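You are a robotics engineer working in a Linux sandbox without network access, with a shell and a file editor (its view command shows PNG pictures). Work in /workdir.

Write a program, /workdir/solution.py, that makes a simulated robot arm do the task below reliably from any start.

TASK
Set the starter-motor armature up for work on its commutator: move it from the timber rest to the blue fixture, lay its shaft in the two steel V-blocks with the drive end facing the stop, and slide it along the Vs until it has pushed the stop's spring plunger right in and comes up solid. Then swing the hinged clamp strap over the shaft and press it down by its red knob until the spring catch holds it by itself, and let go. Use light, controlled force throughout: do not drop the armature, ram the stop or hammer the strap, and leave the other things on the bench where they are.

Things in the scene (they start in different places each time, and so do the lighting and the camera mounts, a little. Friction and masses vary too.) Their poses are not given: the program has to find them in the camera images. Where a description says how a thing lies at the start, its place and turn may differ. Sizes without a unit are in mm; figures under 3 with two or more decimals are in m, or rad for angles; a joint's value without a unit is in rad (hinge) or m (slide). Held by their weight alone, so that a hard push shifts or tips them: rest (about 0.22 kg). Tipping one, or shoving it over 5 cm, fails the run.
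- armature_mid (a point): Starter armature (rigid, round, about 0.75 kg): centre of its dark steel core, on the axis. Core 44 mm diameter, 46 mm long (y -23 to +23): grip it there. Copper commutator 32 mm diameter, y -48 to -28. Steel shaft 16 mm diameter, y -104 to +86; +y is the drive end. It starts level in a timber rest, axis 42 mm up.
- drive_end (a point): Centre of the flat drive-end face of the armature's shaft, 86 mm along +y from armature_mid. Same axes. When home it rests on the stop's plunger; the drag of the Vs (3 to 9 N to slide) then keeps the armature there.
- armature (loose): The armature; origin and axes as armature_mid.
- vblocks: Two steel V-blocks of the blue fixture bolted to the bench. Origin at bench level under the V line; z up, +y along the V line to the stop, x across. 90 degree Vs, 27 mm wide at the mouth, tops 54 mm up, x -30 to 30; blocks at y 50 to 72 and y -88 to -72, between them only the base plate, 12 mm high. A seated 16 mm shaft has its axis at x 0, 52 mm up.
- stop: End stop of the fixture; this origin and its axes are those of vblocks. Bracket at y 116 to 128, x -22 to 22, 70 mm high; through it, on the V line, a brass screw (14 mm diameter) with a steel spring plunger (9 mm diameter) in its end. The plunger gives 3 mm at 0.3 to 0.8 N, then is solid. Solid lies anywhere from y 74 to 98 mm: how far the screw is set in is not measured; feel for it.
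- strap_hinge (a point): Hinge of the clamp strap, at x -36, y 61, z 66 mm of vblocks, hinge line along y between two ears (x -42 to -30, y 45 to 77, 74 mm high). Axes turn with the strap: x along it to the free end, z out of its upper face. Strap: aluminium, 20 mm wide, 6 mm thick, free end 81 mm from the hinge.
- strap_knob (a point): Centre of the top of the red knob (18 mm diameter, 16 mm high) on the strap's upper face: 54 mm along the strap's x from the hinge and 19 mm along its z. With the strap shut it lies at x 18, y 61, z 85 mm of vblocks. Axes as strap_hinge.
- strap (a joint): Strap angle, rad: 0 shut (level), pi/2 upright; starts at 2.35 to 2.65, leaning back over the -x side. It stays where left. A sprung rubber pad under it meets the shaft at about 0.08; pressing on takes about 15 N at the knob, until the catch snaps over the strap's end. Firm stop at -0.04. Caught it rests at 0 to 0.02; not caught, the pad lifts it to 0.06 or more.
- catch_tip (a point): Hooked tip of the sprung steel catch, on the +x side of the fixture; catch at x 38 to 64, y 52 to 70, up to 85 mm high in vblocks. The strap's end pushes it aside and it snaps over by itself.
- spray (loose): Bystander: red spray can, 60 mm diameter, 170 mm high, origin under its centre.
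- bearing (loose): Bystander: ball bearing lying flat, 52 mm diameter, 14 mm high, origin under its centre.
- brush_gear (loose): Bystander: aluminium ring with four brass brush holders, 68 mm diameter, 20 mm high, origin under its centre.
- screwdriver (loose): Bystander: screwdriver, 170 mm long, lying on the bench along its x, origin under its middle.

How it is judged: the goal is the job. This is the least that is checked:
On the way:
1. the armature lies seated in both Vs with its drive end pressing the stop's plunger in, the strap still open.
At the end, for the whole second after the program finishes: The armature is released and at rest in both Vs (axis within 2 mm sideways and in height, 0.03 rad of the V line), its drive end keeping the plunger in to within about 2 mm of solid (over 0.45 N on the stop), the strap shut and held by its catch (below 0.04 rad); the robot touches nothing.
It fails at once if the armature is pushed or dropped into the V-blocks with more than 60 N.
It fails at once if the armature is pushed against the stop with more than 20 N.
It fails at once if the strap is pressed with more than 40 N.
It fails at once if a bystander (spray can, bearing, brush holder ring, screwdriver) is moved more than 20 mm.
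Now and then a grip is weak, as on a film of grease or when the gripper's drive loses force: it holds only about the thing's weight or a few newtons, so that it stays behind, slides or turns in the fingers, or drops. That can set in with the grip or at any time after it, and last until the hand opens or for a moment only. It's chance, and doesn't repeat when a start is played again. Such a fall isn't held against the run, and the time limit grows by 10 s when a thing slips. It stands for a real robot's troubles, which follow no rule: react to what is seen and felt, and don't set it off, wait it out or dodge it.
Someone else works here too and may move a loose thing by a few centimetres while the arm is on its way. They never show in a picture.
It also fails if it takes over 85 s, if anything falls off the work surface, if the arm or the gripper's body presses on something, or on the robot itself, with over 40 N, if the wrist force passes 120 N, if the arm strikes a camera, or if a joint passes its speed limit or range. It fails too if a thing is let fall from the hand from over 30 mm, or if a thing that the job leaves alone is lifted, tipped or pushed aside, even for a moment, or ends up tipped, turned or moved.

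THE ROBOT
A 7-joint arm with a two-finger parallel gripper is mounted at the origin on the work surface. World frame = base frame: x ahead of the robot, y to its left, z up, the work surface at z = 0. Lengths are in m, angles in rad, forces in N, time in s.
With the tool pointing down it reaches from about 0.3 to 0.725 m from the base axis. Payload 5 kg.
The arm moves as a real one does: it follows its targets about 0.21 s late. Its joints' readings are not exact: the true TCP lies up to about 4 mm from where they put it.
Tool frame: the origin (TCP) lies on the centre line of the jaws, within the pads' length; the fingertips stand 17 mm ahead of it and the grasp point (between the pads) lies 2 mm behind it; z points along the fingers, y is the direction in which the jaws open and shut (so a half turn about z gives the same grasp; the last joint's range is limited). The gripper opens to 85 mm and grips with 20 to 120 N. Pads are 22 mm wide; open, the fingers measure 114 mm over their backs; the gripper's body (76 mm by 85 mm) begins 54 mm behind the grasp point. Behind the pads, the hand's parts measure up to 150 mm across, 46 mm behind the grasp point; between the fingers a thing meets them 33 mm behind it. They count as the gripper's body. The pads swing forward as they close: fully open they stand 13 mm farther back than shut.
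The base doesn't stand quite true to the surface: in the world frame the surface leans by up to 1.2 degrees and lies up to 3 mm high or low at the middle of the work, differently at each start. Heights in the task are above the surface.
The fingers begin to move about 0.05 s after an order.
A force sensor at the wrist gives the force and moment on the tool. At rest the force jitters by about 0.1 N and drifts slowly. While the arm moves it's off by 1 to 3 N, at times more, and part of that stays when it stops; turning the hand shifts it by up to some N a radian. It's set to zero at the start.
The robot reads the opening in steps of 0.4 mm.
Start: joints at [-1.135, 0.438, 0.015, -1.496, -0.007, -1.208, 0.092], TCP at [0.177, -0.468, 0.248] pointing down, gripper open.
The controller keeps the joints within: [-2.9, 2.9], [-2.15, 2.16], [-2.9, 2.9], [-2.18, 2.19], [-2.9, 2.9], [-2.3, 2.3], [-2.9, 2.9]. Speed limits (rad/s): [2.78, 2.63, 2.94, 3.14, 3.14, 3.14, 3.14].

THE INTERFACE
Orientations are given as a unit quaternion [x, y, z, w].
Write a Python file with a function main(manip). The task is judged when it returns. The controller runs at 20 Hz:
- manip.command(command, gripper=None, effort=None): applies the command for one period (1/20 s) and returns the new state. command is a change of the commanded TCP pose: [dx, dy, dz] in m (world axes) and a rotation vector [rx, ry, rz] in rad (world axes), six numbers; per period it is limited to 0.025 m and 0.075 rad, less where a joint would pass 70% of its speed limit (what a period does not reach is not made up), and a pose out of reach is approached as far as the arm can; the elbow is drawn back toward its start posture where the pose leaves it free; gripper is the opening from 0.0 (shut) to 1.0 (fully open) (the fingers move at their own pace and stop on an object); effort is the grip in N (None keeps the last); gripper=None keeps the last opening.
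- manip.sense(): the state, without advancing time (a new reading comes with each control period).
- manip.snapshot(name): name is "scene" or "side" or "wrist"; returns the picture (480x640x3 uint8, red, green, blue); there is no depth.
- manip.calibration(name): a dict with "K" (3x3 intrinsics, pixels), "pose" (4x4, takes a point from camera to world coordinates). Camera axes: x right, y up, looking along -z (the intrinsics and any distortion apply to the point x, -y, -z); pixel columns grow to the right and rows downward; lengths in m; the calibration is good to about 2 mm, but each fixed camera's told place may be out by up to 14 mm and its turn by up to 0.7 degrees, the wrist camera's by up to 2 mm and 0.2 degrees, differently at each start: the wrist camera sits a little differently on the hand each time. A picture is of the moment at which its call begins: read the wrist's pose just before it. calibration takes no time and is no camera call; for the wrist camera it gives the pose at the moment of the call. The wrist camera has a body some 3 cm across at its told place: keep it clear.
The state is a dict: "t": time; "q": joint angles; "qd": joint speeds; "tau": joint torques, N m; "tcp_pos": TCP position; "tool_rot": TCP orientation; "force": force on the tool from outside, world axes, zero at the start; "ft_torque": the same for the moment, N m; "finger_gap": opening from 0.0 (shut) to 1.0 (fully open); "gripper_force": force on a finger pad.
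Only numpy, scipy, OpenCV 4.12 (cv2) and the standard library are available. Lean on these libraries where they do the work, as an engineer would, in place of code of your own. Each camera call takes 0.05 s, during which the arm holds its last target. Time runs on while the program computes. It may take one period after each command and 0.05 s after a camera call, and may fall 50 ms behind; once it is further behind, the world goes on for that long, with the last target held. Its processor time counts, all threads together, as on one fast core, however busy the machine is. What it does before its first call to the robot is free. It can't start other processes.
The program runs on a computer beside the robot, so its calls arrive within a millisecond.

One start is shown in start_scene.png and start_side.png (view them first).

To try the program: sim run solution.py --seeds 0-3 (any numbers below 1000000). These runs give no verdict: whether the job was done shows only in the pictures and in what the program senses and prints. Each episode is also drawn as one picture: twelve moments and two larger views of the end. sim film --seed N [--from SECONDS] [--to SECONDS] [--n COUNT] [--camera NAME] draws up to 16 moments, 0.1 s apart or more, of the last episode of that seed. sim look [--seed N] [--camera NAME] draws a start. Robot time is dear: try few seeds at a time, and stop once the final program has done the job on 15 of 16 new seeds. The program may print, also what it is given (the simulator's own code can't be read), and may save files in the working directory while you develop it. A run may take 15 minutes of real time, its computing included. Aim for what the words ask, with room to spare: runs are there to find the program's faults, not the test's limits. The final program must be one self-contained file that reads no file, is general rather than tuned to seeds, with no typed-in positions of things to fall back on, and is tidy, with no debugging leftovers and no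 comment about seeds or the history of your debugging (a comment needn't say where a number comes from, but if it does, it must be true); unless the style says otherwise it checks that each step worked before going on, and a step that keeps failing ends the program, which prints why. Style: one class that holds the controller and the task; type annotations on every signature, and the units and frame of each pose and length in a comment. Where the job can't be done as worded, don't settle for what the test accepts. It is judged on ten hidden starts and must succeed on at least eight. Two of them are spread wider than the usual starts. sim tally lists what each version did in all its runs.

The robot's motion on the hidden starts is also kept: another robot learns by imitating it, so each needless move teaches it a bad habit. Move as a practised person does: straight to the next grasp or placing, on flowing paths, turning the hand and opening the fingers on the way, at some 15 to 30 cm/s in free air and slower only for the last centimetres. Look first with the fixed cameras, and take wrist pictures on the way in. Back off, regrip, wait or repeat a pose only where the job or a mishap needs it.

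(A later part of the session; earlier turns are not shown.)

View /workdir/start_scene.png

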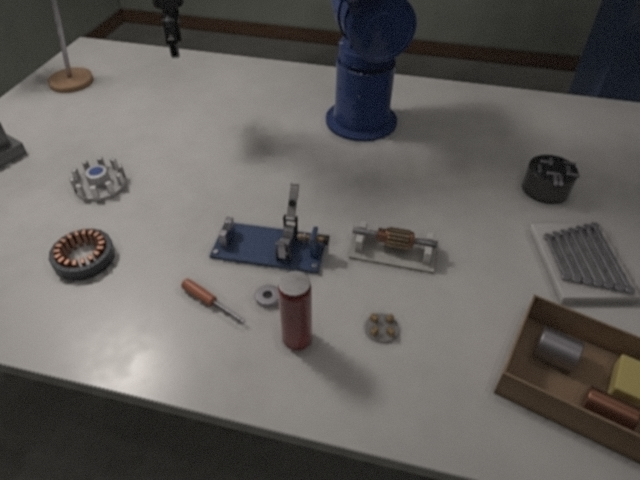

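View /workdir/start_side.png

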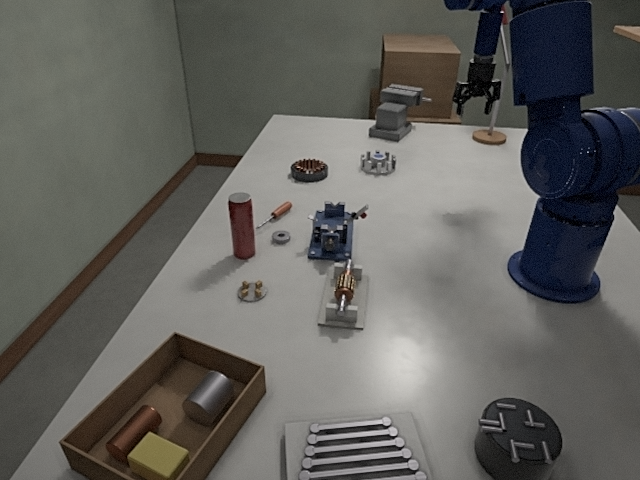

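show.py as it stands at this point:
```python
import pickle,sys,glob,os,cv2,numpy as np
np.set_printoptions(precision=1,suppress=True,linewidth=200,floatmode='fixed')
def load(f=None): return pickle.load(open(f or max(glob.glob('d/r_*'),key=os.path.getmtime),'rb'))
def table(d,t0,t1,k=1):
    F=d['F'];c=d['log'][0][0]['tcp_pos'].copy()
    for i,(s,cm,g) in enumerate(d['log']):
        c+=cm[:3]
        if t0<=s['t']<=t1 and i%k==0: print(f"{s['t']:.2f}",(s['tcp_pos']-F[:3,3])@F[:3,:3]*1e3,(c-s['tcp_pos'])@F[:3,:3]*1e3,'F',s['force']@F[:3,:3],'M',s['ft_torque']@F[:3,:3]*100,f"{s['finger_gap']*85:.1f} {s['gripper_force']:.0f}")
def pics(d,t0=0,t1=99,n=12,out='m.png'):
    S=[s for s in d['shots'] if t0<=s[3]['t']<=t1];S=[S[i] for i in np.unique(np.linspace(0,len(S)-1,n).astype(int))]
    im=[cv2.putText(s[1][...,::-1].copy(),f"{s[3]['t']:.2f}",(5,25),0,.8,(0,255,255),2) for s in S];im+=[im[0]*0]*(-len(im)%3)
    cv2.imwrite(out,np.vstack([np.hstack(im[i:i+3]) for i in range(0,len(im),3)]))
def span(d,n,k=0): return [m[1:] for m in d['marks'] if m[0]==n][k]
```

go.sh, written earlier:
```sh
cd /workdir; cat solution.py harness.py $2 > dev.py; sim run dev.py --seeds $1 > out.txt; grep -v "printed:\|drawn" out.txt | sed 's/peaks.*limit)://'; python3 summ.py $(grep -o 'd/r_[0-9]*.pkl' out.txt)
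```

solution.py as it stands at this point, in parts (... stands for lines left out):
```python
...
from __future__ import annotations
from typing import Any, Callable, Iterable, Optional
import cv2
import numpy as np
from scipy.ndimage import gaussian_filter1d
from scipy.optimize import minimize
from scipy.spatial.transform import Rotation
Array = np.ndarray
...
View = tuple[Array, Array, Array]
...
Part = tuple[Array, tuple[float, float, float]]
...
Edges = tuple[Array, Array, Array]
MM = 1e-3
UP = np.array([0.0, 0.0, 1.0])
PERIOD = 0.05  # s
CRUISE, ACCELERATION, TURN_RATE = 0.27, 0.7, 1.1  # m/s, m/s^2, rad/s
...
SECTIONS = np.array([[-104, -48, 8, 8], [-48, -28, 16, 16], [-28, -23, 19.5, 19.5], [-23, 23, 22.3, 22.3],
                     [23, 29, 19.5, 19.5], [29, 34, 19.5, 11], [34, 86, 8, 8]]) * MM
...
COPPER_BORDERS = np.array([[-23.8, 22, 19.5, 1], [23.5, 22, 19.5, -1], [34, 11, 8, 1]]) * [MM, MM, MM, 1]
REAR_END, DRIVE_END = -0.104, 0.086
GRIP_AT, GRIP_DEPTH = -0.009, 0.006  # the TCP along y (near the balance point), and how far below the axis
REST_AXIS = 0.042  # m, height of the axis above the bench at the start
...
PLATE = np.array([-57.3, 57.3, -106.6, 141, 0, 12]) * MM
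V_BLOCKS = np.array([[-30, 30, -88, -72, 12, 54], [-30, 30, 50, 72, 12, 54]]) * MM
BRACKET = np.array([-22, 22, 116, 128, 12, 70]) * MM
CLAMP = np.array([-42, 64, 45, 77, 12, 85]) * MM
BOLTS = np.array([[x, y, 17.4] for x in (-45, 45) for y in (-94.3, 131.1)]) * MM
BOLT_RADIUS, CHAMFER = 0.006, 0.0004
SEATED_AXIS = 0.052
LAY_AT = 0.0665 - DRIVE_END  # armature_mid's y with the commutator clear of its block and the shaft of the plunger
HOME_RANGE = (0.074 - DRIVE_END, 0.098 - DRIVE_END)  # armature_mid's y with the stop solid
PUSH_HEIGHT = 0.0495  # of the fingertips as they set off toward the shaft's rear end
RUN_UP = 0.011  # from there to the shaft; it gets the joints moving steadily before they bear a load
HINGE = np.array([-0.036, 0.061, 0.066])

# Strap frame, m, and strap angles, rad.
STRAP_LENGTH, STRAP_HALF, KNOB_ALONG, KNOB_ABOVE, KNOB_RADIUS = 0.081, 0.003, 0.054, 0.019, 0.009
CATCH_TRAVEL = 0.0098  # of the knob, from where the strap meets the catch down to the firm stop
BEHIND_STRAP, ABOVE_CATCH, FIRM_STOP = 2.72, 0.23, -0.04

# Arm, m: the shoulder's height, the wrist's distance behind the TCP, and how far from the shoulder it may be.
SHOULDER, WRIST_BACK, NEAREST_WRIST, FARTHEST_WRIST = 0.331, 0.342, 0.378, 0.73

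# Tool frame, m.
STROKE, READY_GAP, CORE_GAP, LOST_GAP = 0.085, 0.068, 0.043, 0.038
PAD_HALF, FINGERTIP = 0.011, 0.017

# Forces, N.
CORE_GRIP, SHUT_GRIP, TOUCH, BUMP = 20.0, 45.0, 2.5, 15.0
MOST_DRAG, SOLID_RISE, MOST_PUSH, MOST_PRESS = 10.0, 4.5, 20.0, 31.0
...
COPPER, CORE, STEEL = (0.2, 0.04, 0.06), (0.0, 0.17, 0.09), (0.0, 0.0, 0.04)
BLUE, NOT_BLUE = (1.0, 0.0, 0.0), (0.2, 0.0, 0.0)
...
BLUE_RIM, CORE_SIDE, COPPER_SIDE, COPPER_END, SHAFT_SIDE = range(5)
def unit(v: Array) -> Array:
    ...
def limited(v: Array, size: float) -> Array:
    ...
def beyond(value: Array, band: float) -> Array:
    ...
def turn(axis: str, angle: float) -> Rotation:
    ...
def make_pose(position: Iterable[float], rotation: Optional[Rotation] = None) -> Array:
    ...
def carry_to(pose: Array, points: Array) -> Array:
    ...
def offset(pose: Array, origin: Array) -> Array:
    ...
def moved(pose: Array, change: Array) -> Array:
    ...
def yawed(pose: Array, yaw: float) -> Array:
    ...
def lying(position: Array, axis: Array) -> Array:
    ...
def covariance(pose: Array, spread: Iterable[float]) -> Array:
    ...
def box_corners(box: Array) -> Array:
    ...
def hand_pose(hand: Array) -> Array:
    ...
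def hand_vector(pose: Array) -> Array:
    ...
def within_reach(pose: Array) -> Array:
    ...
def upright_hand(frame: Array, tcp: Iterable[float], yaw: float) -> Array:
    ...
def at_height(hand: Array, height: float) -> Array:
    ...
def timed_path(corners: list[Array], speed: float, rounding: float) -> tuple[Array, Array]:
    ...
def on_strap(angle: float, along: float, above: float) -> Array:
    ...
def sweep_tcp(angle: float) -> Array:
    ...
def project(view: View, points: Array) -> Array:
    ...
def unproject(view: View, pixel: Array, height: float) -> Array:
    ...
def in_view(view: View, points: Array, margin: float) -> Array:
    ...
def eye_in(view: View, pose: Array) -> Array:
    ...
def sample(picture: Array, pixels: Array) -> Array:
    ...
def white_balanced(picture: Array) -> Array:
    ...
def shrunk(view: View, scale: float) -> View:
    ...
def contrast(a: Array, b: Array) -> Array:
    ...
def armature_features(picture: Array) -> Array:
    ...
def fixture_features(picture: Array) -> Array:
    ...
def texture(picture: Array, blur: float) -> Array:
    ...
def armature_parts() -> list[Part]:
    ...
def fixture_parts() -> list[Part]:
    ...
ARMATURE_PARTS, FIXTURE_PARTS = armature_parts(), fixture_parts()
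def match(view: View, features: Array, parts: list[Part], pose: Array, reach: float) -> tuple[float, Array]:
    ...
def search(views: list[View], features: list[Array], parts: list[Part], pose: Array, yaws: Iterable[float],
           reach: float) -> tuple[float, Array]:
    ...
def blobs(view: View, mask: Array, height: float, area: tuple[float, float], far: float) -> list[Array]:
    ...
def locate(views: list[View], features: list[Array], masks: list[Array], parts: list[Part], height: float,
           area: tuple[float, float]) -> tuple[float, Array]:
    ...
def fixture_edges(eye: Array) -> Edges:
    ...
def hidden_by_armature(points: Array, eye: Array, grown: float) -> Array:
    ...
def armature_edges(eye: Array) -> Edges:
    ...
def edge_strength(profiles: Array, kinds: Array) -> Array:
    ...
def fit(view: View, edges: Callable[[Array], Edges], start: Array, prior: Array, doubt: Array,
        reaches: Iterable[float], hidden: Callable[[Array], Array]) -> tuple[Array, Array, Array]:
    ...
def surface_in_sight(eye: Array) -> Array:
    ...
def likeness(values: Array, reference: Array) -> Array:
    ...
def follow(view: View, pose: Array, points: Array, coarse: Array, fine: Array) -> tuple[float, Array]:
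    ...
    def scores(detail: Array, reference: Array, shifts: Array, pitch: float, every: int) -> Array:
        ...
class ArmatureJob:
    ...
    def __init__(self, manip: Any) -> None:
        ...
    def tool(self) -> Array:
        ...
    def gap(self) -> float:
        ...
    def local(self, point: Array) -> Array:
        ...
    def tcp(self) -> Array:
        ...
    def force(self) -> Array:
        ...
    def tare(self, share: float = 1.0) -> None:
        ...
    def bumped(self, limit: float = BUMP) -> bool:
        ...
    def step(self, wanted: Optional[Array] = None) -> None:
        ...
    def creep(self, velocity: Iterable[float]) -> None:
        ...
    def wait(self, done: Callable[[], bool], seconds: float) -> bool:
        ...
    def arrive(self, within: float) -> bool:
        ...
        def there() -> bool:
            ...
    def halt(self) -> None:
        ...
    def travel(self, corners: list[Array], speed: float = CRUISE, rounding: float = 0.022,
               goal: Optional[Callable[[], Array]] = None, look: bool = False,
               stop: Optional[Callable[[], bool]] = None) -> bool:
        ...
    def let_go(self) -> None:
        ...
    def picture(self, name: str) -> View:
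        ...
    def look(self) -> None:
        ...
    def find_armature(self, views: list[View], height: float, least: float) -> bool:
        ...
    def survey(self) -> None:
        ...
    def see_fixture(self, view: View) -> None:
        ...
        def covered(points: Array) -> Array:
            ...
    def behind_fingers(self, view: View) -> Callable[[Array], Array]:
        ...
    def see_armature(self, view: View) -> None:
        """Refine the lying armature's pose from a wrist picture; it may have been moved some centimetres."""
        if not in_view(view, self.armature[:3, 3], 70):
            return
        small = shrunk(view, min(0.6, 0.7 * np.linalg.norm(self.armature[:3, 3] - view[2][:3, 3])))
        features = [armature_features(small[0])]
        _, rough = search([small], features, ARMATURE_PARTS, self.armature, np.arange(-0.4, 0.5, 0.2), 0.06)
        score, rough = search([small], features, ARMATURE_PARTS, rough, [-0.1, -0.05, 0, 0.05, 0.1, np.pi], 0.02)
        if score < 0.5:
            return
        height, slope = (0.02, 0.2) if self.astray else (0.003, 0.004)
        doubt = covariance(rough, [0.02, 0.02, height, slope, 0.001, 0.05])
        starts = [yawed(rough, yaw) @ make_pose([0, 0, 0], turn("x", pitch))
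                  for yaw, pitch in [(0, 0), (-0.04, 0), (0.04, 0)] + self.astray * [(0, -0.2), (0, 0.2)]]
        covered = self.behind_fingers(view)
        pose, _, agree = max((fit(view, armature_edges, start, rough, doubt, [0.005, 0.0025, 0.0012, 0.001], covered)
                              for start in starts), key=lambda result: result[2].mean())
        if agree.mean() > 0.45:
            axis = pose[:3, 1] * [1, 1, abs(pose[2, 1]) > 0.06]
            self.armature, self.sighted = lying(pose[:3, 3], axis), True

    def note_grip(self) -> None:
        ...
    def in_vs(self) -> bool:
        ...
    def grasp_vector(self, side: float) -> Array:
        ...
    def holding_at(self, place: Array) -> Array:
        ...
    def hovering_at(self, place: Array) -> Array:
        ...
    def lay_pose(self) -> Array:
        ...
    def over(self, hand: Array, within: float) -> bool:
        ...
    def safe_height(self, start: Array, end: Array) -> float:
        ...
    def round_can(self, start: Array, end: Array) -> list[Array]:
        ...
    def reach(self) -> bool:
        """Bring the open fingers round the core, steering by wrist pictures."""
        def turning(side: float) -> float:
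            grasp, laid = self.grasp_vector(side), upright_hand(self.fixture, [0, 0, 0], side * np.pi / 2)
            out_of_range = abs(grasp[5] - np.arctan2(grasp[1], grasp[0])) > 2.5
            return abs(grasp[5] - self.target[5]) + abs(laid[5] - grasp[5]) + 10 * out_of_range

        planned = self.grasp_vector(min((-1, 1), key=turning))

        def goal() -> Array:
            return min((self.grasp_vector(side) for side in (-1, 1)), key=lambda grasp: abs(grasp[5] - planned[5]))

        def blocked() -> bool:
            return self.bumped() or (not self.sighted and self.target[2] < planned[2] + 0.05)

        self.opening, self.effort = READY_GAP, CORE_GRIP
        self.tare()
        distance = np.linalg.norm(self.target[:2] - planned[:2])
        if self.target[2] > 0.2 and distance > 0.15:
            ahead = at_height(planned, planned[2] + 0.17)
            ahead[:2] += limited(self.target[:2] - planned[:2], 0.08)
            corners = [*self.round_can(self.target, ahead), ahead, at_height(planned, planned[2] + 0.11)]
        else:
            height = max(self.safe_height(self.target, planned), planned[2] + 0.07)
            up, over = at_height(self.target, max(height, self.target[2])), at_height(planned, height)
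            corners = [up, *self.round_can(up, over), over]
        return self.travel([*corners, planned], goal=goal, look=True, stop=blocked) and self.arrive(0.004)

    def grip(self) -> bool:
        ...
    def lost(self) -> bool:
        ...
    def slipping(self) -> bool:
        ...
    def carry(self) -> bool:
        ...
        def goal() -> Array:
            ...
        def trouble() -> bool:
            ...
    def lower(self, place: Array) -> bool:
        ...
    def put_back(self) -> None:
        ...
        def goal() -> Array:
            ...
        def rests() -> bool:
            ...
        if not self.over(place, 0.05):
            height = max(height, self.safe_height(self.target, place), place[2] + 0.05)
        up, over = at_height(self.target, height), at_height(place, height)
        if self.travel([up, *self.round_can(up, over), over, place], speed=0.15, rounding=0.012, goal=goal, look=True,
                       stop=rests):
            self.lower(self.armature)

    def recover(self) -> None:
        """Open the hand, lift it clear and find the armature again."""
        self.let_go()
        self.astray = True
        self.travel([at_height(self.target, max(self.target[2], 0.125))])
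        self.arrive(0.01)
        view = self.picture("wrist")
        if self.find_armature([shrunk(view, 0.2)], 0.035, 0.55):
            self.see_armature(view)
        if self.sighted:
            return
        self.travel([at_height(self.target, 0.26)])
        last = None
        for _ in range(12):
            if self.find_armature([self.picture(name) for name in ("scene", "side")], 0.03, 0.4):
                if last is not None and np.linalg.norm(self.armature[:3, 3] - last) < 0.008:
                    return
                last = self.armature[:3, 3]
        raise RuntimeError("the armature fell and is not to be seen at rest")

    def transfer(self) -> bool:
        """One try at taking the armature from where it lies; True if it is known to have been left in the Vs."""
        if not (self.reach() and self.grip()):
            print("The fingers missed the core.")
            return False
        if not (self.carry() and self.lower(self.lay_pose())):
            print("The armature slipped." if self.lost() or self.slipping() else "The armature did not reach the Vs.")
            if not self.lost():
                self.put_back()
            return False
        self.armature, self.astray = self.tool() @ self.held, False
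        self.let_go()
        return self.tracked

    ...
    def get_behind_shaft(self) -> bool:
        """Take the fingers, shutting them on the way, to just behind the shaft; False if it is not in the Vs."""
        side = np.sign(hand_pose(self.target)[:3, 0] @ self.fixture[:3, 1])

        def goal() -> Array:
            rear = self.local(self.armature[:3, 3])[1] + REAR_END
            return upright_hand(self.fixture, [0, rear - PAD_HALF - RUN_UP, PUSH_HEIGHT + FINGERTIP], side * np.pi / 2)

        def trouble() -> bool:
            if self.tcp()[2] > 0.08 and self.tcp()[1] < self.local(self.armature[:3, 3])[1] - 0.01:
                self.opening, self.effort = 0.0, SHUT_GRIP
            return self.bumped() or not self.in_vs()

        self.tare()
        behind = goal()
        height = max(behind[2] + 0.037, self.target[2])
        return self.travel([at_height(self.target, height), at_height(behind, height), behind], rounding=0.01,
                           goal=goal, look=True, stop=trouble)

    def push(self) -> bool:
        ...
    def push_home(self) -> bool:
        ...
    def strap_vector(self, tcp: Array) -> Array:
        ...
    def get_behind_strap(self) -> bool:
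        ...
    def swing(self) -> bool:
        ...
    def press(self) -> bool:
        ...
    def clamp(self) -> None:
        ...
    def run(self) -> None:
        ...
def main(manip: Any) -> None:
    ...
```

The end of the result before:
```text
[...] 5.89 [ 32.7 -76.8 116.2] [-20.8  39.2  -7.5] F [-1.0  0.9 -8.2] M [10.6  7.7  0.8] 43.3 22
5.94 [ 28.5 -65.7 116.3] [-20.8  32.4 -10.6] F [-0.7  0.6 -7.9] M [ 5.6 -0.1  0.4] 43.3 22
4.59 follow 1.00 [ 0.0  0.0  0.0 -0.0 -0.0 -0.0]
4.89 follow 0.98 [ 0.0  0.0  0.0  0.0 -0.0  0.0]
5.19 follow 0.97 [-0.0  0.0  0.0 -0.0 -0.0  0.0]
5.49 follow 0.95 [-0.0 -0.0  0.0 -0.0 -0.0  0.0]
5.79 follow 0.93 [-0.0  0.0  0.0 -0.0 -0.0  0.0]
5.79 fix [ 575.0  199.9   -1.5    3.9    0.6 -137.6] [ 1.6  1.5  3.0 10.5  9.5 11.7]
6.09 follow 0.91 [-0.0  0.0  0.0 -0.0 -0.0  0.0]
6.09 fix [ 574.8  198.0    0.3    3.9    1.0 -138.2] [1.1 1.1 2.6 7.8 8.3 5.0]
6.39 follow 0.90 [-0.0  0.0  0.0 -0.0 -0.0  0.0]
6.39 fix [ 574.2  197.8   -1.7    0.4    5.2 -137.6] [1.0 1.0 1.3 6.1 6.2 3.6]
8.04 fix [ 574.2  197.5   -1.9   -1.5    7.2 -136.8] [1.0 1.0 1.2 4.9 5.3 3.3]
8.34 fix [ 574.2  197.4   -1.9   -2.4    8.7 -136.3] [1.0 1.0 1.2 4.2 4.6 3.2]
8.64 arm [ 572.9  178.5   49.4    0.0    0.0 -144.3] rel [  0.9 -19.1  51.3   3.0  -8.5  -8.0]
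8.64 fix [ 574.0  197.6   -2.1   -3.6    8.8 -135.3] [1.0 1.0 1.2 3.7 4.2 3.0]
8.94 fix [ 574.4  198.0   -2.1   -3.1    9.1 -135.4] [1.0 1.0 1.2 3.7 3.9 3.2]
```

```bash
cd /workdir && python3 -c "
from show import *
import solution as S
from scipy.spatial.transform import Rotation as R
np.set_printoptions(precision=2)
for f in sorted(glob.glob('d/r_*'),key=os.path.getmtime)[-16:]:
    d=load(f);L=[s for s,_,_ in d['log']];Q=np.array([s['q'] for s in L]);i=np.abs(Q[:,6]).argmax();s=L[i];h=S.hand_vector(S.make_pose(s['tcp_pos'],R.from_quat(s['tool_rot'])))
    print(f,s['t'],Q[i],h[5]-np.arctan2(h[1],h[0]),h[:2])
"
cat > f.py <<'E'
_s0=ArmatureJob.survey
def _s(j):
    _s0(j);j.armature=moved(j.armature,np.r_[.028,-.025,0,0,0,.2])
ArmatureJob.survey=_s
def FAULT(r,g):
    n=sum(m[0]=='carry' for m in r.marks)
    if r.phase=='carry' and n==0 and 1.0<=r.j.state['t']-r.t0<1.04: return 45/85
    return g
E
bash go.sh 17 f.py; python3 -c "
from show import *
d=load();a,b=span(d,'carry');table(d,a+.9,a+1.6);print('\n'.join(x for x in d['tr'] if float(x.split()[0])<b+5))"
```

```text
d/r_4710512317.pkl 6.4167 [ 0.35  0.84  0.14 -1.37 -0.13 -0.94  2.07] -1.9155767853519645 [0.56 0.21]
d/r_4711068650.pkl 7.5833 [ 0.50  0.77  0.02 -1.59 -0.02 -0.78  2.28] -2.180288496964947 [0.49 0.22]
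d/r_4715712273.pkl 4.8833 [ 0.23  1.00  0.22 -1.10 -0.21 -1.06  2.13] -1.9420224096172594 [0.64 0.17]
d/r_4717051898.pkl 5.2333 [ 0.43  0.95  0.22 -1.20 -0.22 -1.01  2.36] -2.162596613884479 [0.58 0.29]
d/r_4740857734.pkl 7.3333 [ 0.70  0.67 -0.04 -1.79  0.04 -0.69  2.41] -2.358187332503015 [0.39 0.26]
d/r_4932485264.pkl 3.7083 [ 0.18  0.64  0.10 -1.79 -0.09 -0.70  2.10] -1.928739182868488 [0.48 0.08]
d/r_4951179671.pkl 7.775 [ 0.59  0.77  0.08 -1.57 -0.08 -0.81  2.12] -1.9841315632312069 [0.46 0.29]
d/r_4952179988.pkl 3.9583 [ 0.25  0.72  0.10 -1.75 -0.10 -0.68  2.21] -2.037613416035562 [0.49 0.12]
d/r_4954156409.pkl 4.5583 [ 0.33  0.85  0.20 -1.44 -0.20 -0.87  1.87] -1.6463786812584666 [0.55 0.22]
d/r_4969498342.pkl 7.5917 [ 0.51  0.67 -0.06 -1.83  0.05 -0.63  2.24] -2.19085710218729 [0.43 0.17]
d/r_4982021014.pkl 6.625 [ 0.27  0.65 -0.02 -1.83  0.01 -0.66  2.02] -1.934551958639773 [0.46 0.08]
d/r_5062865541.pkl 10.4417 [ 0.19  0.85  0.11 -1.39 -0.11 -0.91  1.70] -1.5521697022411611 [0.59 0.11]
d/r_5136596039.pkl 15.0 [-0.28  1.11  0.24 -0.78 -0.23 -1.28  2.60] -2.4481567029246794 [ 0.69 -0.19]
d/r_5348932628.pkl 6.3917 [ 0.18  0.83  0.13 -1.38 -0.12 -0.94  1.71] -1.5484026143916103 [0.59 0.11]
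d/r_5454267587.pkl 6.5917 [ 0.18  0.78  0.13 -1.36 -0.11 -1.01  1.71] -1.5558340443226502 [0.59 0.11]
d/r_5489922469.pkl 8.5417 [ 0.33  0.83  0.05 -1.35 -0.05 -0.98  2.10] -1.9955531766104673 [0.57 0.17]
seed 17: ran (34.52 s, 0.47 s of it while the program computed)
   {'wrist_N': 20.55, 'joint_speed': 0.4}
    The armature slipped.
    The fingers missed the core.
    The armature is home and clamped.
    survey@0.0(0N) reach@0.4(3N) grip@4.6(7N) carry@5.0=FAIL(10N) recover@6.3(3N) reach@6.7(2N) grip@8.0=FAIL(1N) recover@8.7(1N) reach@10.1(2N) grip@11.8(8N) carry@12.2(9N) lower@15.0(8N) get_behind_shaft@16.4(3N) push_home@18.1(17N) get_behind_strap@23.9(2N) swing@26.4(4N) press@28.4(22N)
    d/r_5570206719.pkl
1 run
d/r_5570206719.pkl fix [ 504.6 -160.5] cans [array([762.7,  55.8,  85.0])]
  lay [ -0.7 -29.5  54.5] W [ 0.2  0.1 -8.5] COM 2.5867640020463507
   [' [ -0.4 -20.0  52.2 -14.6  -7.2   1.0]', ' [ -0.5 -19.8  52.0 -14.9  -7.7   2.2]', ' [  1.1 -20.3  52.8 -14.9  -8.0 -18.7]']
  push y [-0.0 -0.0  0.0  0.1 -0.1  0.1 -0.1  1.8  4.3  4.9  4.6  4.2  4.6  4.8  4.6  4.1  4.2  4.0  4.1  5.1  4.9  4.8  5.1  4.9  5.0  4.9  5.2  6.4 16.8]
  push z [ 0.2  0.1  0.4  0.2  0.1 -0.2  0.2 -0.5 -2.6 -2.2 -2.7 -3.0 -2.2 -2.2 -2.3 -2.9 -2.8 -3.1 -3.2 -1.5 -1.9 -2.0 -1.8 -1.8 -1.9 -1.9 -1.9 -2.0 -2.3]
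  tcp z [71.3 66.8 67.5 68.9 69.3 69.3 69.5 69.6 69.8 70.0 70.1 70.2 70.4 70.5 70.8] end [   1.4 -101.7   70.8] tail [ 5.4  6.4  9.6 12.9 17.1 16.8 16.9 12.9  0.5]
  press bottom [ 18.3  60.7 100.7] Fz [-1  0  0  0  0  0  0  0  0  4  5  7  9 12  7  5  7  8  8  7  7  6  6  4  8  8  9  9 10 10 10 18 18 11  6  6  6  5  5  5  0] lift 2.8032189502776816
5.91 [  2.8 346.5 120.7] [ -2.0 -46.1   2.1] F [ 1.4  0.7 -7.3] M [ 8.4 -4.3 -0.3] 43.3 22
5.96 [  1.0 334.7 121.4] [ -0.5 -51.7   1.7] F [ 1.0  1.5 -6.6] M [11.6 -4.7 -0.6] 43.3 22
6.01 [ -0.4 322.0 121.6] [  0.8 -52.6   1.7] F [ 0.3  1.3 -7.4] M [ 5.9 11.9 -1.8] 43.3 22
6.06 [ -0.4 308.7 122.0] [  0.5 -52.7   1.5] F [-0.0  1.4  0.7] M [ 3.9  0.2 -0.5] 44.9 0
6.11 [ -0.5 294.6 122.7] [  0.4 -52.1   1.1] F [-0.3  0.0  0.6] M [ 0.8  1.9 -1.5] 39.4 0
6.21 [ -0.3 266.8 124.4] [ 0.0 -1.3 -0.8] F [ 0.6 -1.7  0.5] M [-11.2  -0.4  -1.3] 24.2 0
6.26 [  0.0 256.9 125.3] [-0.4 23.3 -1.8] F [ 0.9 -3.2  0.4] M [-21.4   0.9  -1.4] 16.8 0
6.31 [  0.5 254.0 126.1] [-1.0 26.3 -2.6] F [ 1.4 -1.8  1.2] M [-12.7  -8.5  -0.4] 9.4 0
6.36 [  0.0 256.5 126.1] [-0.5 23.8 -2.6] F [ 0.6 -0.7  0.1] M [-5.5  1.5 -1.1] 15.2 0
6.41 [  0.0 261.6 126.8] [-0.5 18.6 -3.3] F [ 0.2 -0.8  0.3] M [-0.2  1.2 -0.1] 22.6 0
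6.46 [  0.5 267.6 127.5] [-1.0 12.7 -4.0] F [0.6 0.0 0.5] M [4.1 1.2 2.5] 30.0 0
6.51 [  0.9 272.6 127.7] [-1.3  7.6 -4.2] F [-0.0  0.2  0.4] M [5.1 0.0 1.0] 37.5 0
6.56 [  0.9 276.1 127.3] [-1.3  4.2 -3.8] F [0.1 0.9 0.1] M [ 3.6  0.5 -0.5] 44.9 0
2.26 fix [ 504.7 -162.7   -3.5   -0.9   -0.8 -127.7] [ 2.7  2.8  6.3 11.1 11.6  6.8]
2.56 fix [ 503.3 -161.6   -5.1    3.7   -0.7 -125.6] [ 2.7  2.7  6.2  9.4 11.0  6.4]
2.86 fix [ 502.2 -160.8   -3.1    7.0    2.1 -123.4] [2.6 2.6 5.9 8.5 9.5 6.6]
3.16 arm [553.9 215.7  42.2   0.0   0.0 126.7] rel [  4.9 380.3  42.7  -7.1  -1.6 250.1]
3.46 arm [552.5 215.6  41.3   0.0   0.0 134.4] rel [  3.6 380.0  41.8  -7.1  -1.6 257.8]
3.76 arm [552.0 215.2  40.7   0.0   0.0 137.2] rel [  3.0 379.5  41.2  -7.1  -1.6 260.6]
4.06 arm [551.8 214.4  42.1   0.0   0.0 134.7] rel [  3.0 378.8  42.6  -7.1  -1.6 258.1]
5.21 follow 0.98 [ 0.0  0.0 -0.0  0.0  0.0 -0.0]
5.51 follow 0.98 [ 0.0  0.0 -0.0  0.0  0.0  0.0]
5.81 follow 0.97 [ 0.0  0.0  0.0  0.0 -0.0  0.0]
6.11 follow 0.85 [  0.0   2.9 -33.6   0.8   0.0  -0.0]
6.71 arm [513.4 106.6  45.1 345.7  30.4 173.9] rel [-21.8 267.1  46.3 336.8  50.4 296.2]
10.09 arm [413.2 102.9  19.9   0.0   0.0  97.8] rel [-120.8  250.9   21.0   -7.1   -1.7  221.2]
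10.42 arm [413.1 102.9  19.6   0.0   0.0  95.8] rel [-120.9  250.9   20.7   -7.1   -1.7  219.2]
10.72 arm [413.9 101.6  19.9   0.0   0.0 104.0] rel [-120.0  249.7   21.0   -7.1   -1.7  227.4]
11.02 arm [414.8 101.0  19.3   0.0   0.0 100.9] rel [-119.0  249.2   20.4   -7.1   -1.7  224.3]
```

```bash
cd /workdir && python3 - <<'E'
s=open('/workdir/solution.py').read()
def rep(a,b):
    global s
    assert s.count(a)==1,a
    s=s.replace(a,b)
def between(a,b,new):
    global s
    i=s.index(a);j=s.index(b,i);s=s[:i]+new+s[j:]
between("    def recover(","    def transfer(",'''    def seen_at_rest(self, find: Callable[[], bool], within: float) -> bool:
        """Whether `find` keeps finding the armature until it stays `within` (m) of where it was the time before."""
        last = None
        for _ in range(15):
            if not find():
                return False
            if last is not None and np.linalg.norm(self.armature[:2, 3] - last) < within:
                return True
            last = self.armature[:2, 3]
            self.wait(lambda: False, 0.1)
        return False

    def recover(self) -> None:
        """Open the hand, lift it clear and find the armature again."""
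        def under_hand() -> bool:
            view, self.sighted = self.picture("wrist"), False
            if self.find_armature([shrunk(view, 0.2)], 0.035, 0.55):
                self.see_armature(view)
            return self.sighted

        def on_bench() -> bool:
            return self.find_armature([self.picture(name) for name in ("scene", "side")], 0.03, 0.4)

        self.let_go()
        self.astray = True
        self.travel([at_height(self.target, max(self.target[2], 0.125))])
        self.arrive(0.01)
        if not self.seen_at_rest(under_hand, 0.004):
            self.travel([at_height(self.target, 0.26)])
            if not any(self.seen_at_rest(on_bench, 0.008) for _ in range(6)):
                raise RuntimeError("the armature fell and is not to be seen at rest")

''')
rep("            out_of_range = abs(grasp[5] - np.arctan2(grasp[1], grasp[0])) > 2.5\n","            out_of_range = sum(abs(hand[5] - np.arctan2(hand[1], hand[0])) > MOST_TWIST for hand in (grasp, laid))\n")
rep("0.331, 0.342, 0.378, 0.73\n","0.331, 0.342, 0.378, 0.73\nMOST_TWIST = 2.55  # rad, of the hand's yaw from the TCP's bearing; it keeps the last joint within its range\n")
rep("self.opening, self.effort = READY_GAP, CORE_GRIP","self.opening, self.effort, self.sighted = READY_GAP, CORE_GRIP, False")
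open('/workdir/solution.py','w').write(s)
E
cat > f.py <<'E'
_g0=ArmatureJob.grasp_vector
ArmatureJob.grasp_vector=lambda j,side:_g0(j,1)
E
bash go.sh 18 f.py; python3 -c "
from show import *
d=load();print('\n'.join(d['tr']));pics(d,2.5,30,18)"
```

View /workdir/m.png

```text
seed 18: ran (28.33 s, 0.53 s of it while the program computed)
   {'wrist_N': 26.14, 'joint_speed': 0.43}
    The armature is home and clamped.
    survey@0.0(0N) reach@0.4(2N) grip@4.5(7N) carry@5.0(10N) lower@7.4(8N) get_behind_shaft@8.8=FAIL(1N) recover@8.9(2N) get_behind_shaft@10.1(2N) push_home@11.6(11N) get_behind_strap@17.5(3N) swing@20.0(5N) press@22.0(27N)
    d/r_5645508485.pkl
1 run
d/r_5645508485.pkl fix [618.1  96.9] cans [array([764.7,  68.1,  85.0])]
  lay [  2.2 -27.6  47.0] W [ 0.8 -0.2 -7.6] COM -0.7816533805087206
   [' [ -1.1 -20.4  52.5  -4.9   1.5   5.5]', ' [ -0.7 -21.7  50.8  -5.2   1.9   8.1]']
  push y [-0.1  0.3  0.4  0.6  0.2  0.4  0.6  0.6  0.6  5.6  5.0  4.2  4.3  4.5  4.4  4.0  4.2  4.4  4.3  4.2  4.2  4.2  4.3  4.1  4.7  4.7  4.9  4.8 10.6  6.2]
  push z [ 0.2 -0.0  0.2 -0.3  0.1 -0.2 -0.3 -0.1 -0.0 -1.3 -1.9 -3.1 -2.6 -3.0 -2.8 -2.9 -2.9 -3.1 -2.8 -2.8 -3.2 -2.8 -2.8 -3.0 -2.2 -2.6 -2.8 -2.7 -2.6 -2.9]
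  tcp z [72.1 67.7 68.0 68.3 68.5 68.7 68.9 69.0 69.2 69.3 69.5 69.7 69.9 69.9 70.1] end [   3.6 -103.4   70.1] tail [ 7.8  8.7  9.5 10.6 10.5 10.6 10.5  6.2  0.2]
  press bottom [ 19.8  61.0 100.0] Fz [ 0  0  0  0  0  0  0  0  0  0  0  4  5  9 13  9  5  8  8  8  8  8  7  6  6  8  8  9 10 10 10 11 11 18 20 22 23 23 17 10  7  0  0] lift 2.8558936143492275
3.45 arm [ 615.6 -205.3   40.2    0.0    0.0  149.7] rel [  87.7 -305.7   40.2    0.0    0.0  459.7]
3.75 arm [ 614.2 -206.0   39.1    0.0    0.0  146.9] rel [  86.6 -306.8   39.1    0.0    0.0  456.9]
4.05 arm [ 613.4 -206.3   38.4    0.0    0.0  140.7] rel [  86.0 -307.3   38.4    0.0    0.0  450.7]
4.35 arm [ 613.4 -206.5   39.3    0.0    0.0  136.8] rel [  86.0 -307.5   39.3    0.0    0.0  446.8]
5.20 follow 0.99 [ 0.0  0.0  0.0 -0.0 -0.0 -0.0]
5.50 follow 0.98 [ 0.0  0.0  0.0 -0.0 -0.0  0.0]
5.80 follow 0.96 [ 0.0  0.0  0.0 -0.0 -0.0 -0.0]
6.10 follow 0.95 [ 0.0  0.0 -0.0 -0.0 -0.0 -0.0]
6.40 follow 0.86 [ 0.0  0.0 -0.0 -0.0 -0.0 -0.0]
6.70 follow 0.71 [-0.0  0.0  0.0 -0.0 -0.0 -0.0]
6.70 fix [ 621.1  100.4   -1.1    0.2   -0.1 -312.3] [ 1.1  1.5  1.3 10.2 11.6  4.7]
7.00 follow 0.70 [ 0.0  0.0  0.0  0.0 -0.0 -0.0]
7.00 fix [ 620.0   97.9   -1.1    4.9   -2.3 -312.4] [1.0 1.1 1.3 8.6 7.8 4.0]
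7.30 follow 0.68 [ 0.0  0.0  0.0  0.0 -0.0 -0.0]
7.30 fix [ 619.8   97.1   -1.7    3.8   -2.6 -312.1] [1.0 1.1 1.1 6.3 5.9 3.5]
8.80 arm [ 612.8   77.2   51.2    0.0    0.0 2835.5] rel [   -0.5   -20.8    53.0    -3.1    -6.5 -3135.6]
8.80 fix [ 619.8   96.7   -1.6    4.6   -2.2 -311.5] [1.0 1.1 1.1 5.6 5.0 3.4]
9.80 arm [ 612.3   77.5   51.0    0.0    0.0 -306.1] rel [ -1.2 -20.3  52.7  -4.9   1.5   5.5]
10.07 arm [ 612.2   77.5   50.8    0.0    0.0 -305.8] rel [ -1.2 -20.4  52.5  -4.9   1.5   5.7]
10.38 arm [ 612.3   77.4   50.8    0.0    0.0 -306.1] rel [ -1.1 -20.4  52.5  -4.9   1.5   5.5]
10.38 fix [ 619.5   96.7   -1.1    4.9   -2.7 -311.7] [1.2 1.2 1.6 4.8 4.5 3.4]
10.68 arm [ 612.1   76.0   49.6    0.0    0.0 -303.6] rel [ -0.7 -21.7  50.8  -5.2   1.9   8.1]
10.68 fix [ 619.6   96.2   -0.6    4.6   -2.8 -311.6] [1.2 1.2 1.6 4.6 4.4 3.4]
10.98 fix [ 620.4   96.0   -0.3    4.7   -3.1 -311.6] [1.2 1.2 1.7 4.4 4.4 3.8]
11.28 fix [ 621.1   97.1   -0.9    5.0   -3.4 -311.4] [1.1 1.0 1.3 4.2 4.4 3.6]
17.53 fix [ 620.8   96.7   -1.0    5.3   -3.7 -312.0] [1.0 1.0 1.2 3.9 4.3 3.5]
17.83 fix [ 620.8   96.8   -0.5    5.8   -3.8 -312.3] [1.0 1.0 1.2 3.7 4.3 3.5]
18.13 fix [ 620.9   97.3   -0.4    6.4   -3.8 -313.1] [1.0 1.0 1.2 3.5 4.4 3.5]
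18.43 fix [ 619.5   97.2   -0.6    6.9   -3.9 -314.3] [1.1 1.1 1.4 3.5 4.4 3.6]
18.73 fix [ 618.6   97.2   -0.2    7.1   -4.0 -314.9] [1.2 1.2 1.7 3.5 4.4 3.7]
19.03 fix [ 618.1   96.9   -0.0    7.3   -4.0 -315.5] [1.3 1.4 2.1 3.6 4.4 3.8]
```

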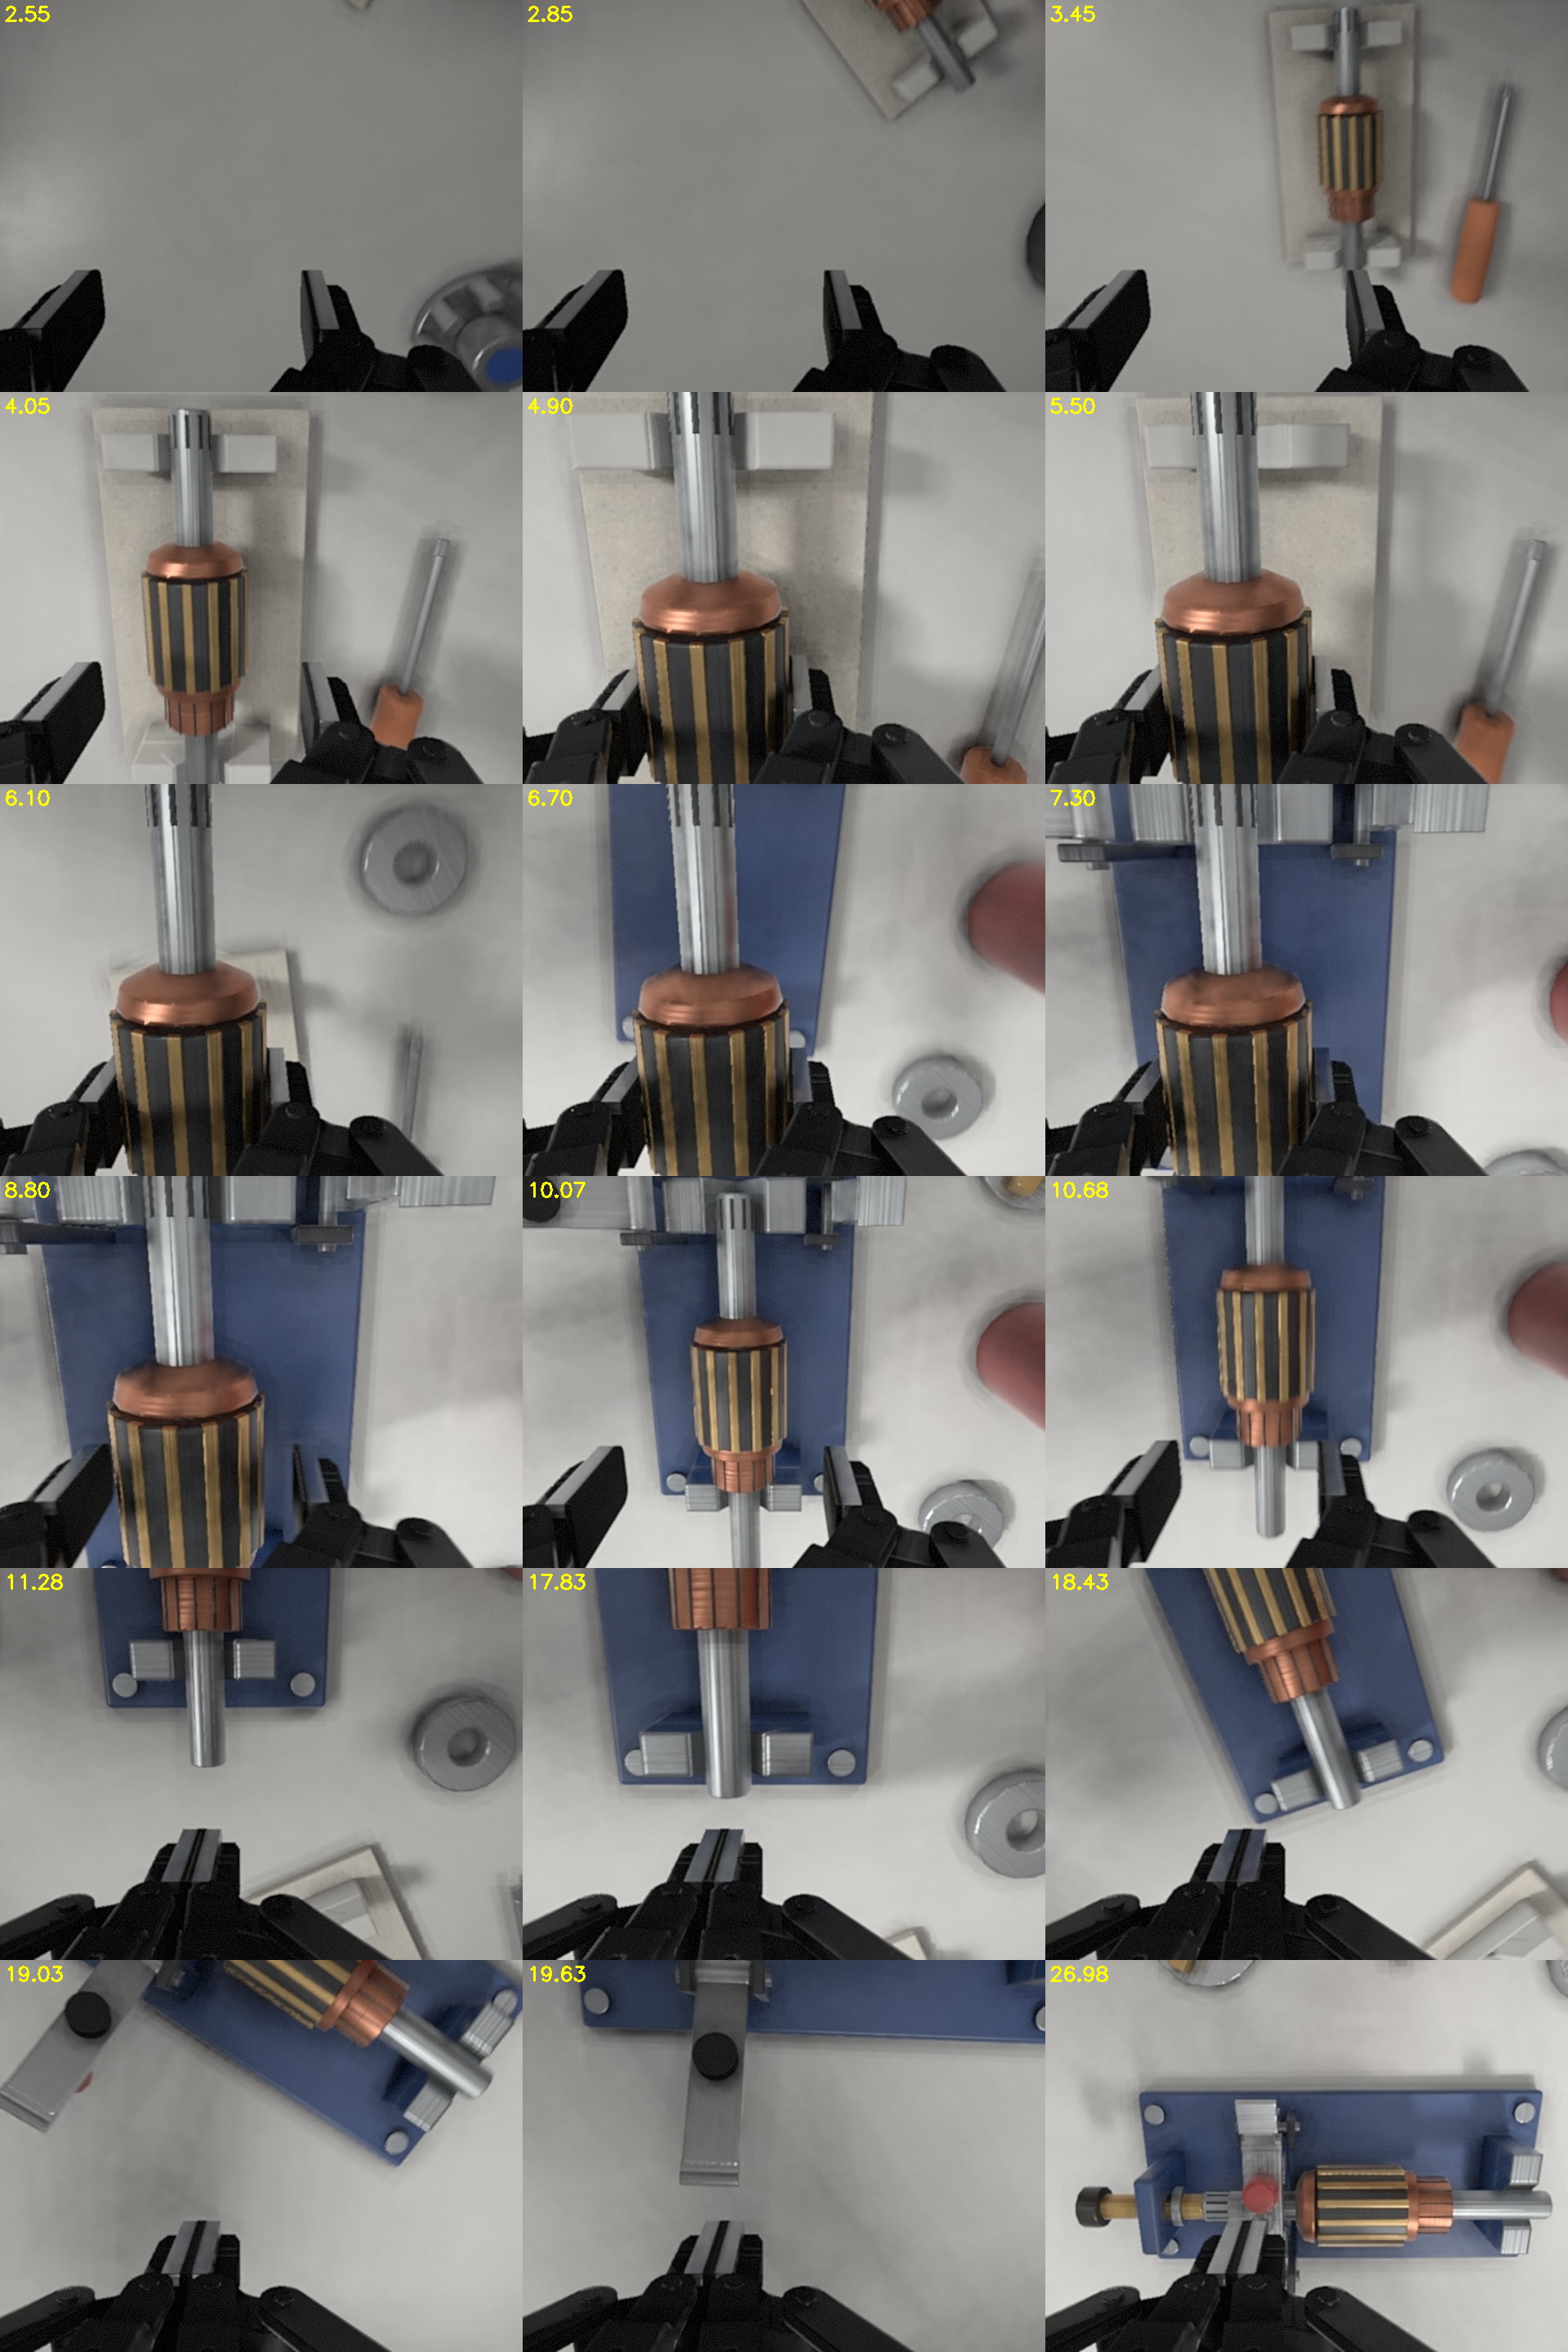

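```bash
cd /workdir && python3 -c "
from show import *
for f in sorted(glob.glob('d/r_*'),key=os.path.getmtime)[-5:]:
    d=load(f);F=d['F'];a,b=span(d,'press');L=[s for s,_,_ in d['log'] if a<s['t']<=b];P=(np.array([s['tcp_pos'] for s in L])-F[:3,3])@F[:3,:3]*1e3;W=np.array([s['force'] for s in L])@F[:3,:3]
    print(P[np.argmax(W[:,2]>3),2]-P[:,2].min(),P[:,2].min())
table(d,b-1.7,b)
"
python3 - <<'E'
s=open('/workdir/solution.py').read()
def rep(a,b):
    global s
    assert s.count(a)==1,a
    s=s.replace(a,b)
rep("""        score, rough = search([small], features, ARMATURE_PARTS, rough, [-0.1, -0.05, 0, 0.05, 0.1, np.pi], 0.02)
""","""        both_ends = in_view(view, carry_to(rough, [[0, -0.07, 0], [0, 0.07, 0]]), 0).all()
        yaws = [-0.1, -0.05, 0, 0.05, 0.1] + ([np.pi] if both_ends else [])
        score, rough = search([small], features, ARMATURE_PARTS, rough, yaws, 0.02)
""")
rep("""        return self.travel([at_height(self.target, height), at_height(behind, height), behind], rounding=0.01,
                           goal=goal, look=True, stop=trouble)
""","""        there = self.travel([at_height(self.target, height), at_height(behind, height), behind], rounding=0.01,
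                            goal=goal, look=True, stop=trouble)
        if not there:
            print("The way to the shaft's end is blocked." if self.in_vs() else "The armature is not seated in the Vs.")
        return there
""")
open('/workdir/solution.py','w').write(s)
E
awk 'length>120{print FILENAME": "FNR": "length}' solution.py; python3 -m pyflakes solution.py 2>&1 | head; python3 - <<'E'
import ast,re
src=open('/workdir/solution.py').read();t=ast.parse(src)
for n in ast.walk(t):
    if isinstance(n,ast.FunctionDef):
        if n.returns is None or any(a.annotation is None and a.arg!='self' for a in n.args.args):print('ann',n.name)
        if len(re.findall(r'\b'+n.name+r'\b',src))<2:print('unused',n.name)
        if not ast.get_docstring(n):print('nodoc',n.name,end='; ')
for w in set(re.findall(r'\b[A-Z_]{3,}\b',src)):
    if len(re.findall(r'\b'+w+r'\b',src))<2:print('unused',w)
E
```

```text
10.927085838775625 101.68279473918432
10.932484876052342 101.32309991242718
10.788554650145386 100.36209215951197
11.12814647014271 100.68887855328181
11.072594757909286 100.00208585215758
24.58 [ 18.8  60.8 102.7] [-0.6  0.2 -1.8] F [ 0.4 -0.2  8.0] M [  3.3 -10.3  -1.6] -0.0 4
24.63 [ 18.8  60.8 102.6] [-0.6  0.2 -1.9] F [ 0.3 -0.3  8.3] M [ 1.6 -4.6  0.3] -0.0 4
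24.68 [ 18.9  60.8 102.4] [-0.6  0.2 -1.9] F [ 0.1 -0.3  8.5] M [-0.1  3.3  0.2] -0.0 4
24.73 [ 19.0  60.8 102.2] [-0.6  0.2 -1.9] F [ 0.3 -0.3  8.9] M [-0.0 -1.2 -0.6] -0.0 4
24.78 [ 19.0  60.8 102.0] [-0.6  0.2 -1.9] F [ 0.1 -0.3  9.2] M [ 0.5  2.2 -0.9] -0.0 5
24.83 [ 19.1  60.8 101.8] [-0.6  0.2 -1.9] F [ 0.0 -0.3  9.5] M [-0.3  7.5 -1.6] -0.0 5
24.88 [ 19.2  60.8 101.7] [-0.6  0.2 -2.0] F [-0.1 -0.3  9.6] M [ 0.3  9.7 -0.8] -0.0 5
24.93 [ 19.2  60.8 101.5] [-0.5  0.2 -2.0] F [-0.1 -0.3  9.9] M [-0.5 12.3 -0.4] -0.0 5
24.98 [ 19.3  60.8 101.3] [-0.5  0.2 -2.0] F [-0.2 -0.4 10.2] M [-0.9 12.9 -0.6] -0.0 5
25.03 [ 19.3  60.8 101.1] [-0.5  0.2 -2.0] F [-0.2 -0.3 10.4] M [ 0.3 15.1 -1.7] -0.0 5
25.08 [ 19.4  60.8 100.9] [-0.5  0.2 -2.0] F [-0.3 -0.3 10.6] M [-0.2 17.4  0.3] -0.0 5
25.13 [ 19.5  60.8 100.7] [-0.5  0.2 -2.0] F [-0.3 -0.4 10.8] M [ 0.4 21.5 -2.0] -0.0 5
25.18 [ 19.6  60.8 100.6] [-0.5  0.2 -2.1] F [-0.5 -0.4 11.1] M [ 0.2 22.3  1.1] -0.0 5
25.23 [ 19.6  60.8 100.4] [-0.5  0.2 -2.1] F [-0.6 -0.4 11.3] M [-1.1 25.0  0.1] -0.0 6
25.28 [ 19.6  60.8 100.2] [-0.5  0.2 -2.1] F [-2.0 -0.3 15.9] M [ 1.1 52.6 -0.0] -0.0 8
25.33 [ 19.7  60.8 100.2] [-0.5  0.2  0.9] F [-3.9 -1.0 17.9] M [-14.8  87.6   0.6] -0.0 9
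25.38 [ 19.7  60.9 100.1] [-0.6  0.1  2.0] F [-5.7 -2.3 18.8] M [-37.1 125.5   1.0] -0.0 9
25.43 [ 19.8  60.9 100.1] [-0.6  0.1  3.0] F [-7.6 -3.4 19.9] M [-59.7 159.8   0.8] 0.0 10
25.48 [ 19.8  60.9 100.1] [-0.6  0.1  4.0] F [-9.2 -4.6 21.2] M [-85.9 195.0  -0.2] 0.0 10
25.53 [ 19.8  61.0 100.0] [-0.7  0.0  5.1] F [-11.2  -6.0  22.4] M [-110.4  233.5    2.8] 0.0 11
25.58 [ 19.8  61.0 100.0] [-0.7  0.0  6.1] F [-11.3  -6.2  23.3] M [-116.4  234.1    2.7] 0.0 11
25.63 [ 19.8  60.9 100.0] [-0.6  0.1  7.1] F [-7.1 -3.4 22.9] M [-58.4 152.2   0.7] 0.0 11
25.68 [ 19.7  60.9 100.0] [-0.6  0.1  8.1] F [-3.7 -1.7 23.1] M [-29.1  87.5  -0.8] -0.0 11
25.73 [ 19.7  60.8 100.0] [-0.5  0.2  9.1] F [-0.6 -0.1 23.3] M [ 2.5 28.0 -0.4] -0.0 12
25.78 [ 19.6  60.8 100.0] [-0.5  0.2 10.1] F [ 2.2  1.5 23.8] M [ 33.1 -31.4  -3.2] -0.0 12
25.83 [ 19.5  60.7 100.2] [-0.4  0.2 10.9] F [ 5.0  2.3 17.1] M [ 49.2 -86.7  -1.6] -0.0 9
25.88 [ 19.4  60.7 100.6] [-0.2  0.3 11.5] F [ 6.6  2.5 10.3] M [  56.0 -117.7   -1.2] -0.0 5
25.93 [ 19.2  60.7 101.1] [-0.0  0.3 11.4] F [7.3 3.3 9.6] M [  71.7 -130.1   -1.6] -0.0 5
25.98 [ 18.7  60.5 101.8] [ 0.4  0.5 11.1] F [5.3 2.9 8.2] M [ 58.9 -98.1  -1.3] -0.0 4
26.03 [ 18.3  60.4 102.4] [ 0.9  0.6 11.0] F [3.9 2.0 6.6] M [ 46.9 -79.7  -1.0] -0.0 3
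26.08 [ 17.9  60.3 102.9] [ 1.2  0.7 10.8] F [3.4 1.9 5.5] M [ 41.3 -66.3   1.4] -0.0 3
26.13 [ 17.3  60.0 103.2] [ 1.9  1.0 10.9] F [ 0.2 -0.3  0.0] M [-1.1  1.0  0.1] 0.0 0
26.18 [ 16.4  59.5 103.7] [ 2.7  1.5 10.8] F [-0.4 -0.6 -0.3] M [-2.5  0.6  0.8] 0.0 0
26.23 [ 16.4  59.6 105.1] [2.7 1.4 9.8] F [ 0.2 -0.1 -0.0] M [1.1 1.9 0.6] 0.0 0
26.28 [ 17.2  59.8 107.1] [2.0 1.2 8.2] F [-0.4 -0.2  0.2] M [-1.7  0.5  0.2] 0.0 0
solution.py: 363: 121
nodoc unit; nodoc limited; nodoc turn; nodoc shrunk; nodoc contrast; nodoc armature_features; nodoc fixture_features; nodoc armature_parts; nodoc fixture_parts; unused main
nodoc main; nodoc scores; unused __init__
nodoc __init__; nodoc wait; nodoc let_go; nodoc picture; nodoc lost; nodoc clamp; nodoc run; nodoc there; nodoc covered; nodoc turning; nodoc goal; nodoc blocked; nodoc goal; nodoc trouble; nodoc goal; nodoc rests; nodoc under_hand; nodoc on_bench; nodoc goal; nodoc trouble; unused MORPH_CLOSE
unused BORDER_REPLICATE
unused TM_CCOEFF_NORMED
unused CC_STAT_AREA
unused INTER_NEAREST
unused INTER_LINEAR
unused INTER_AREA
```

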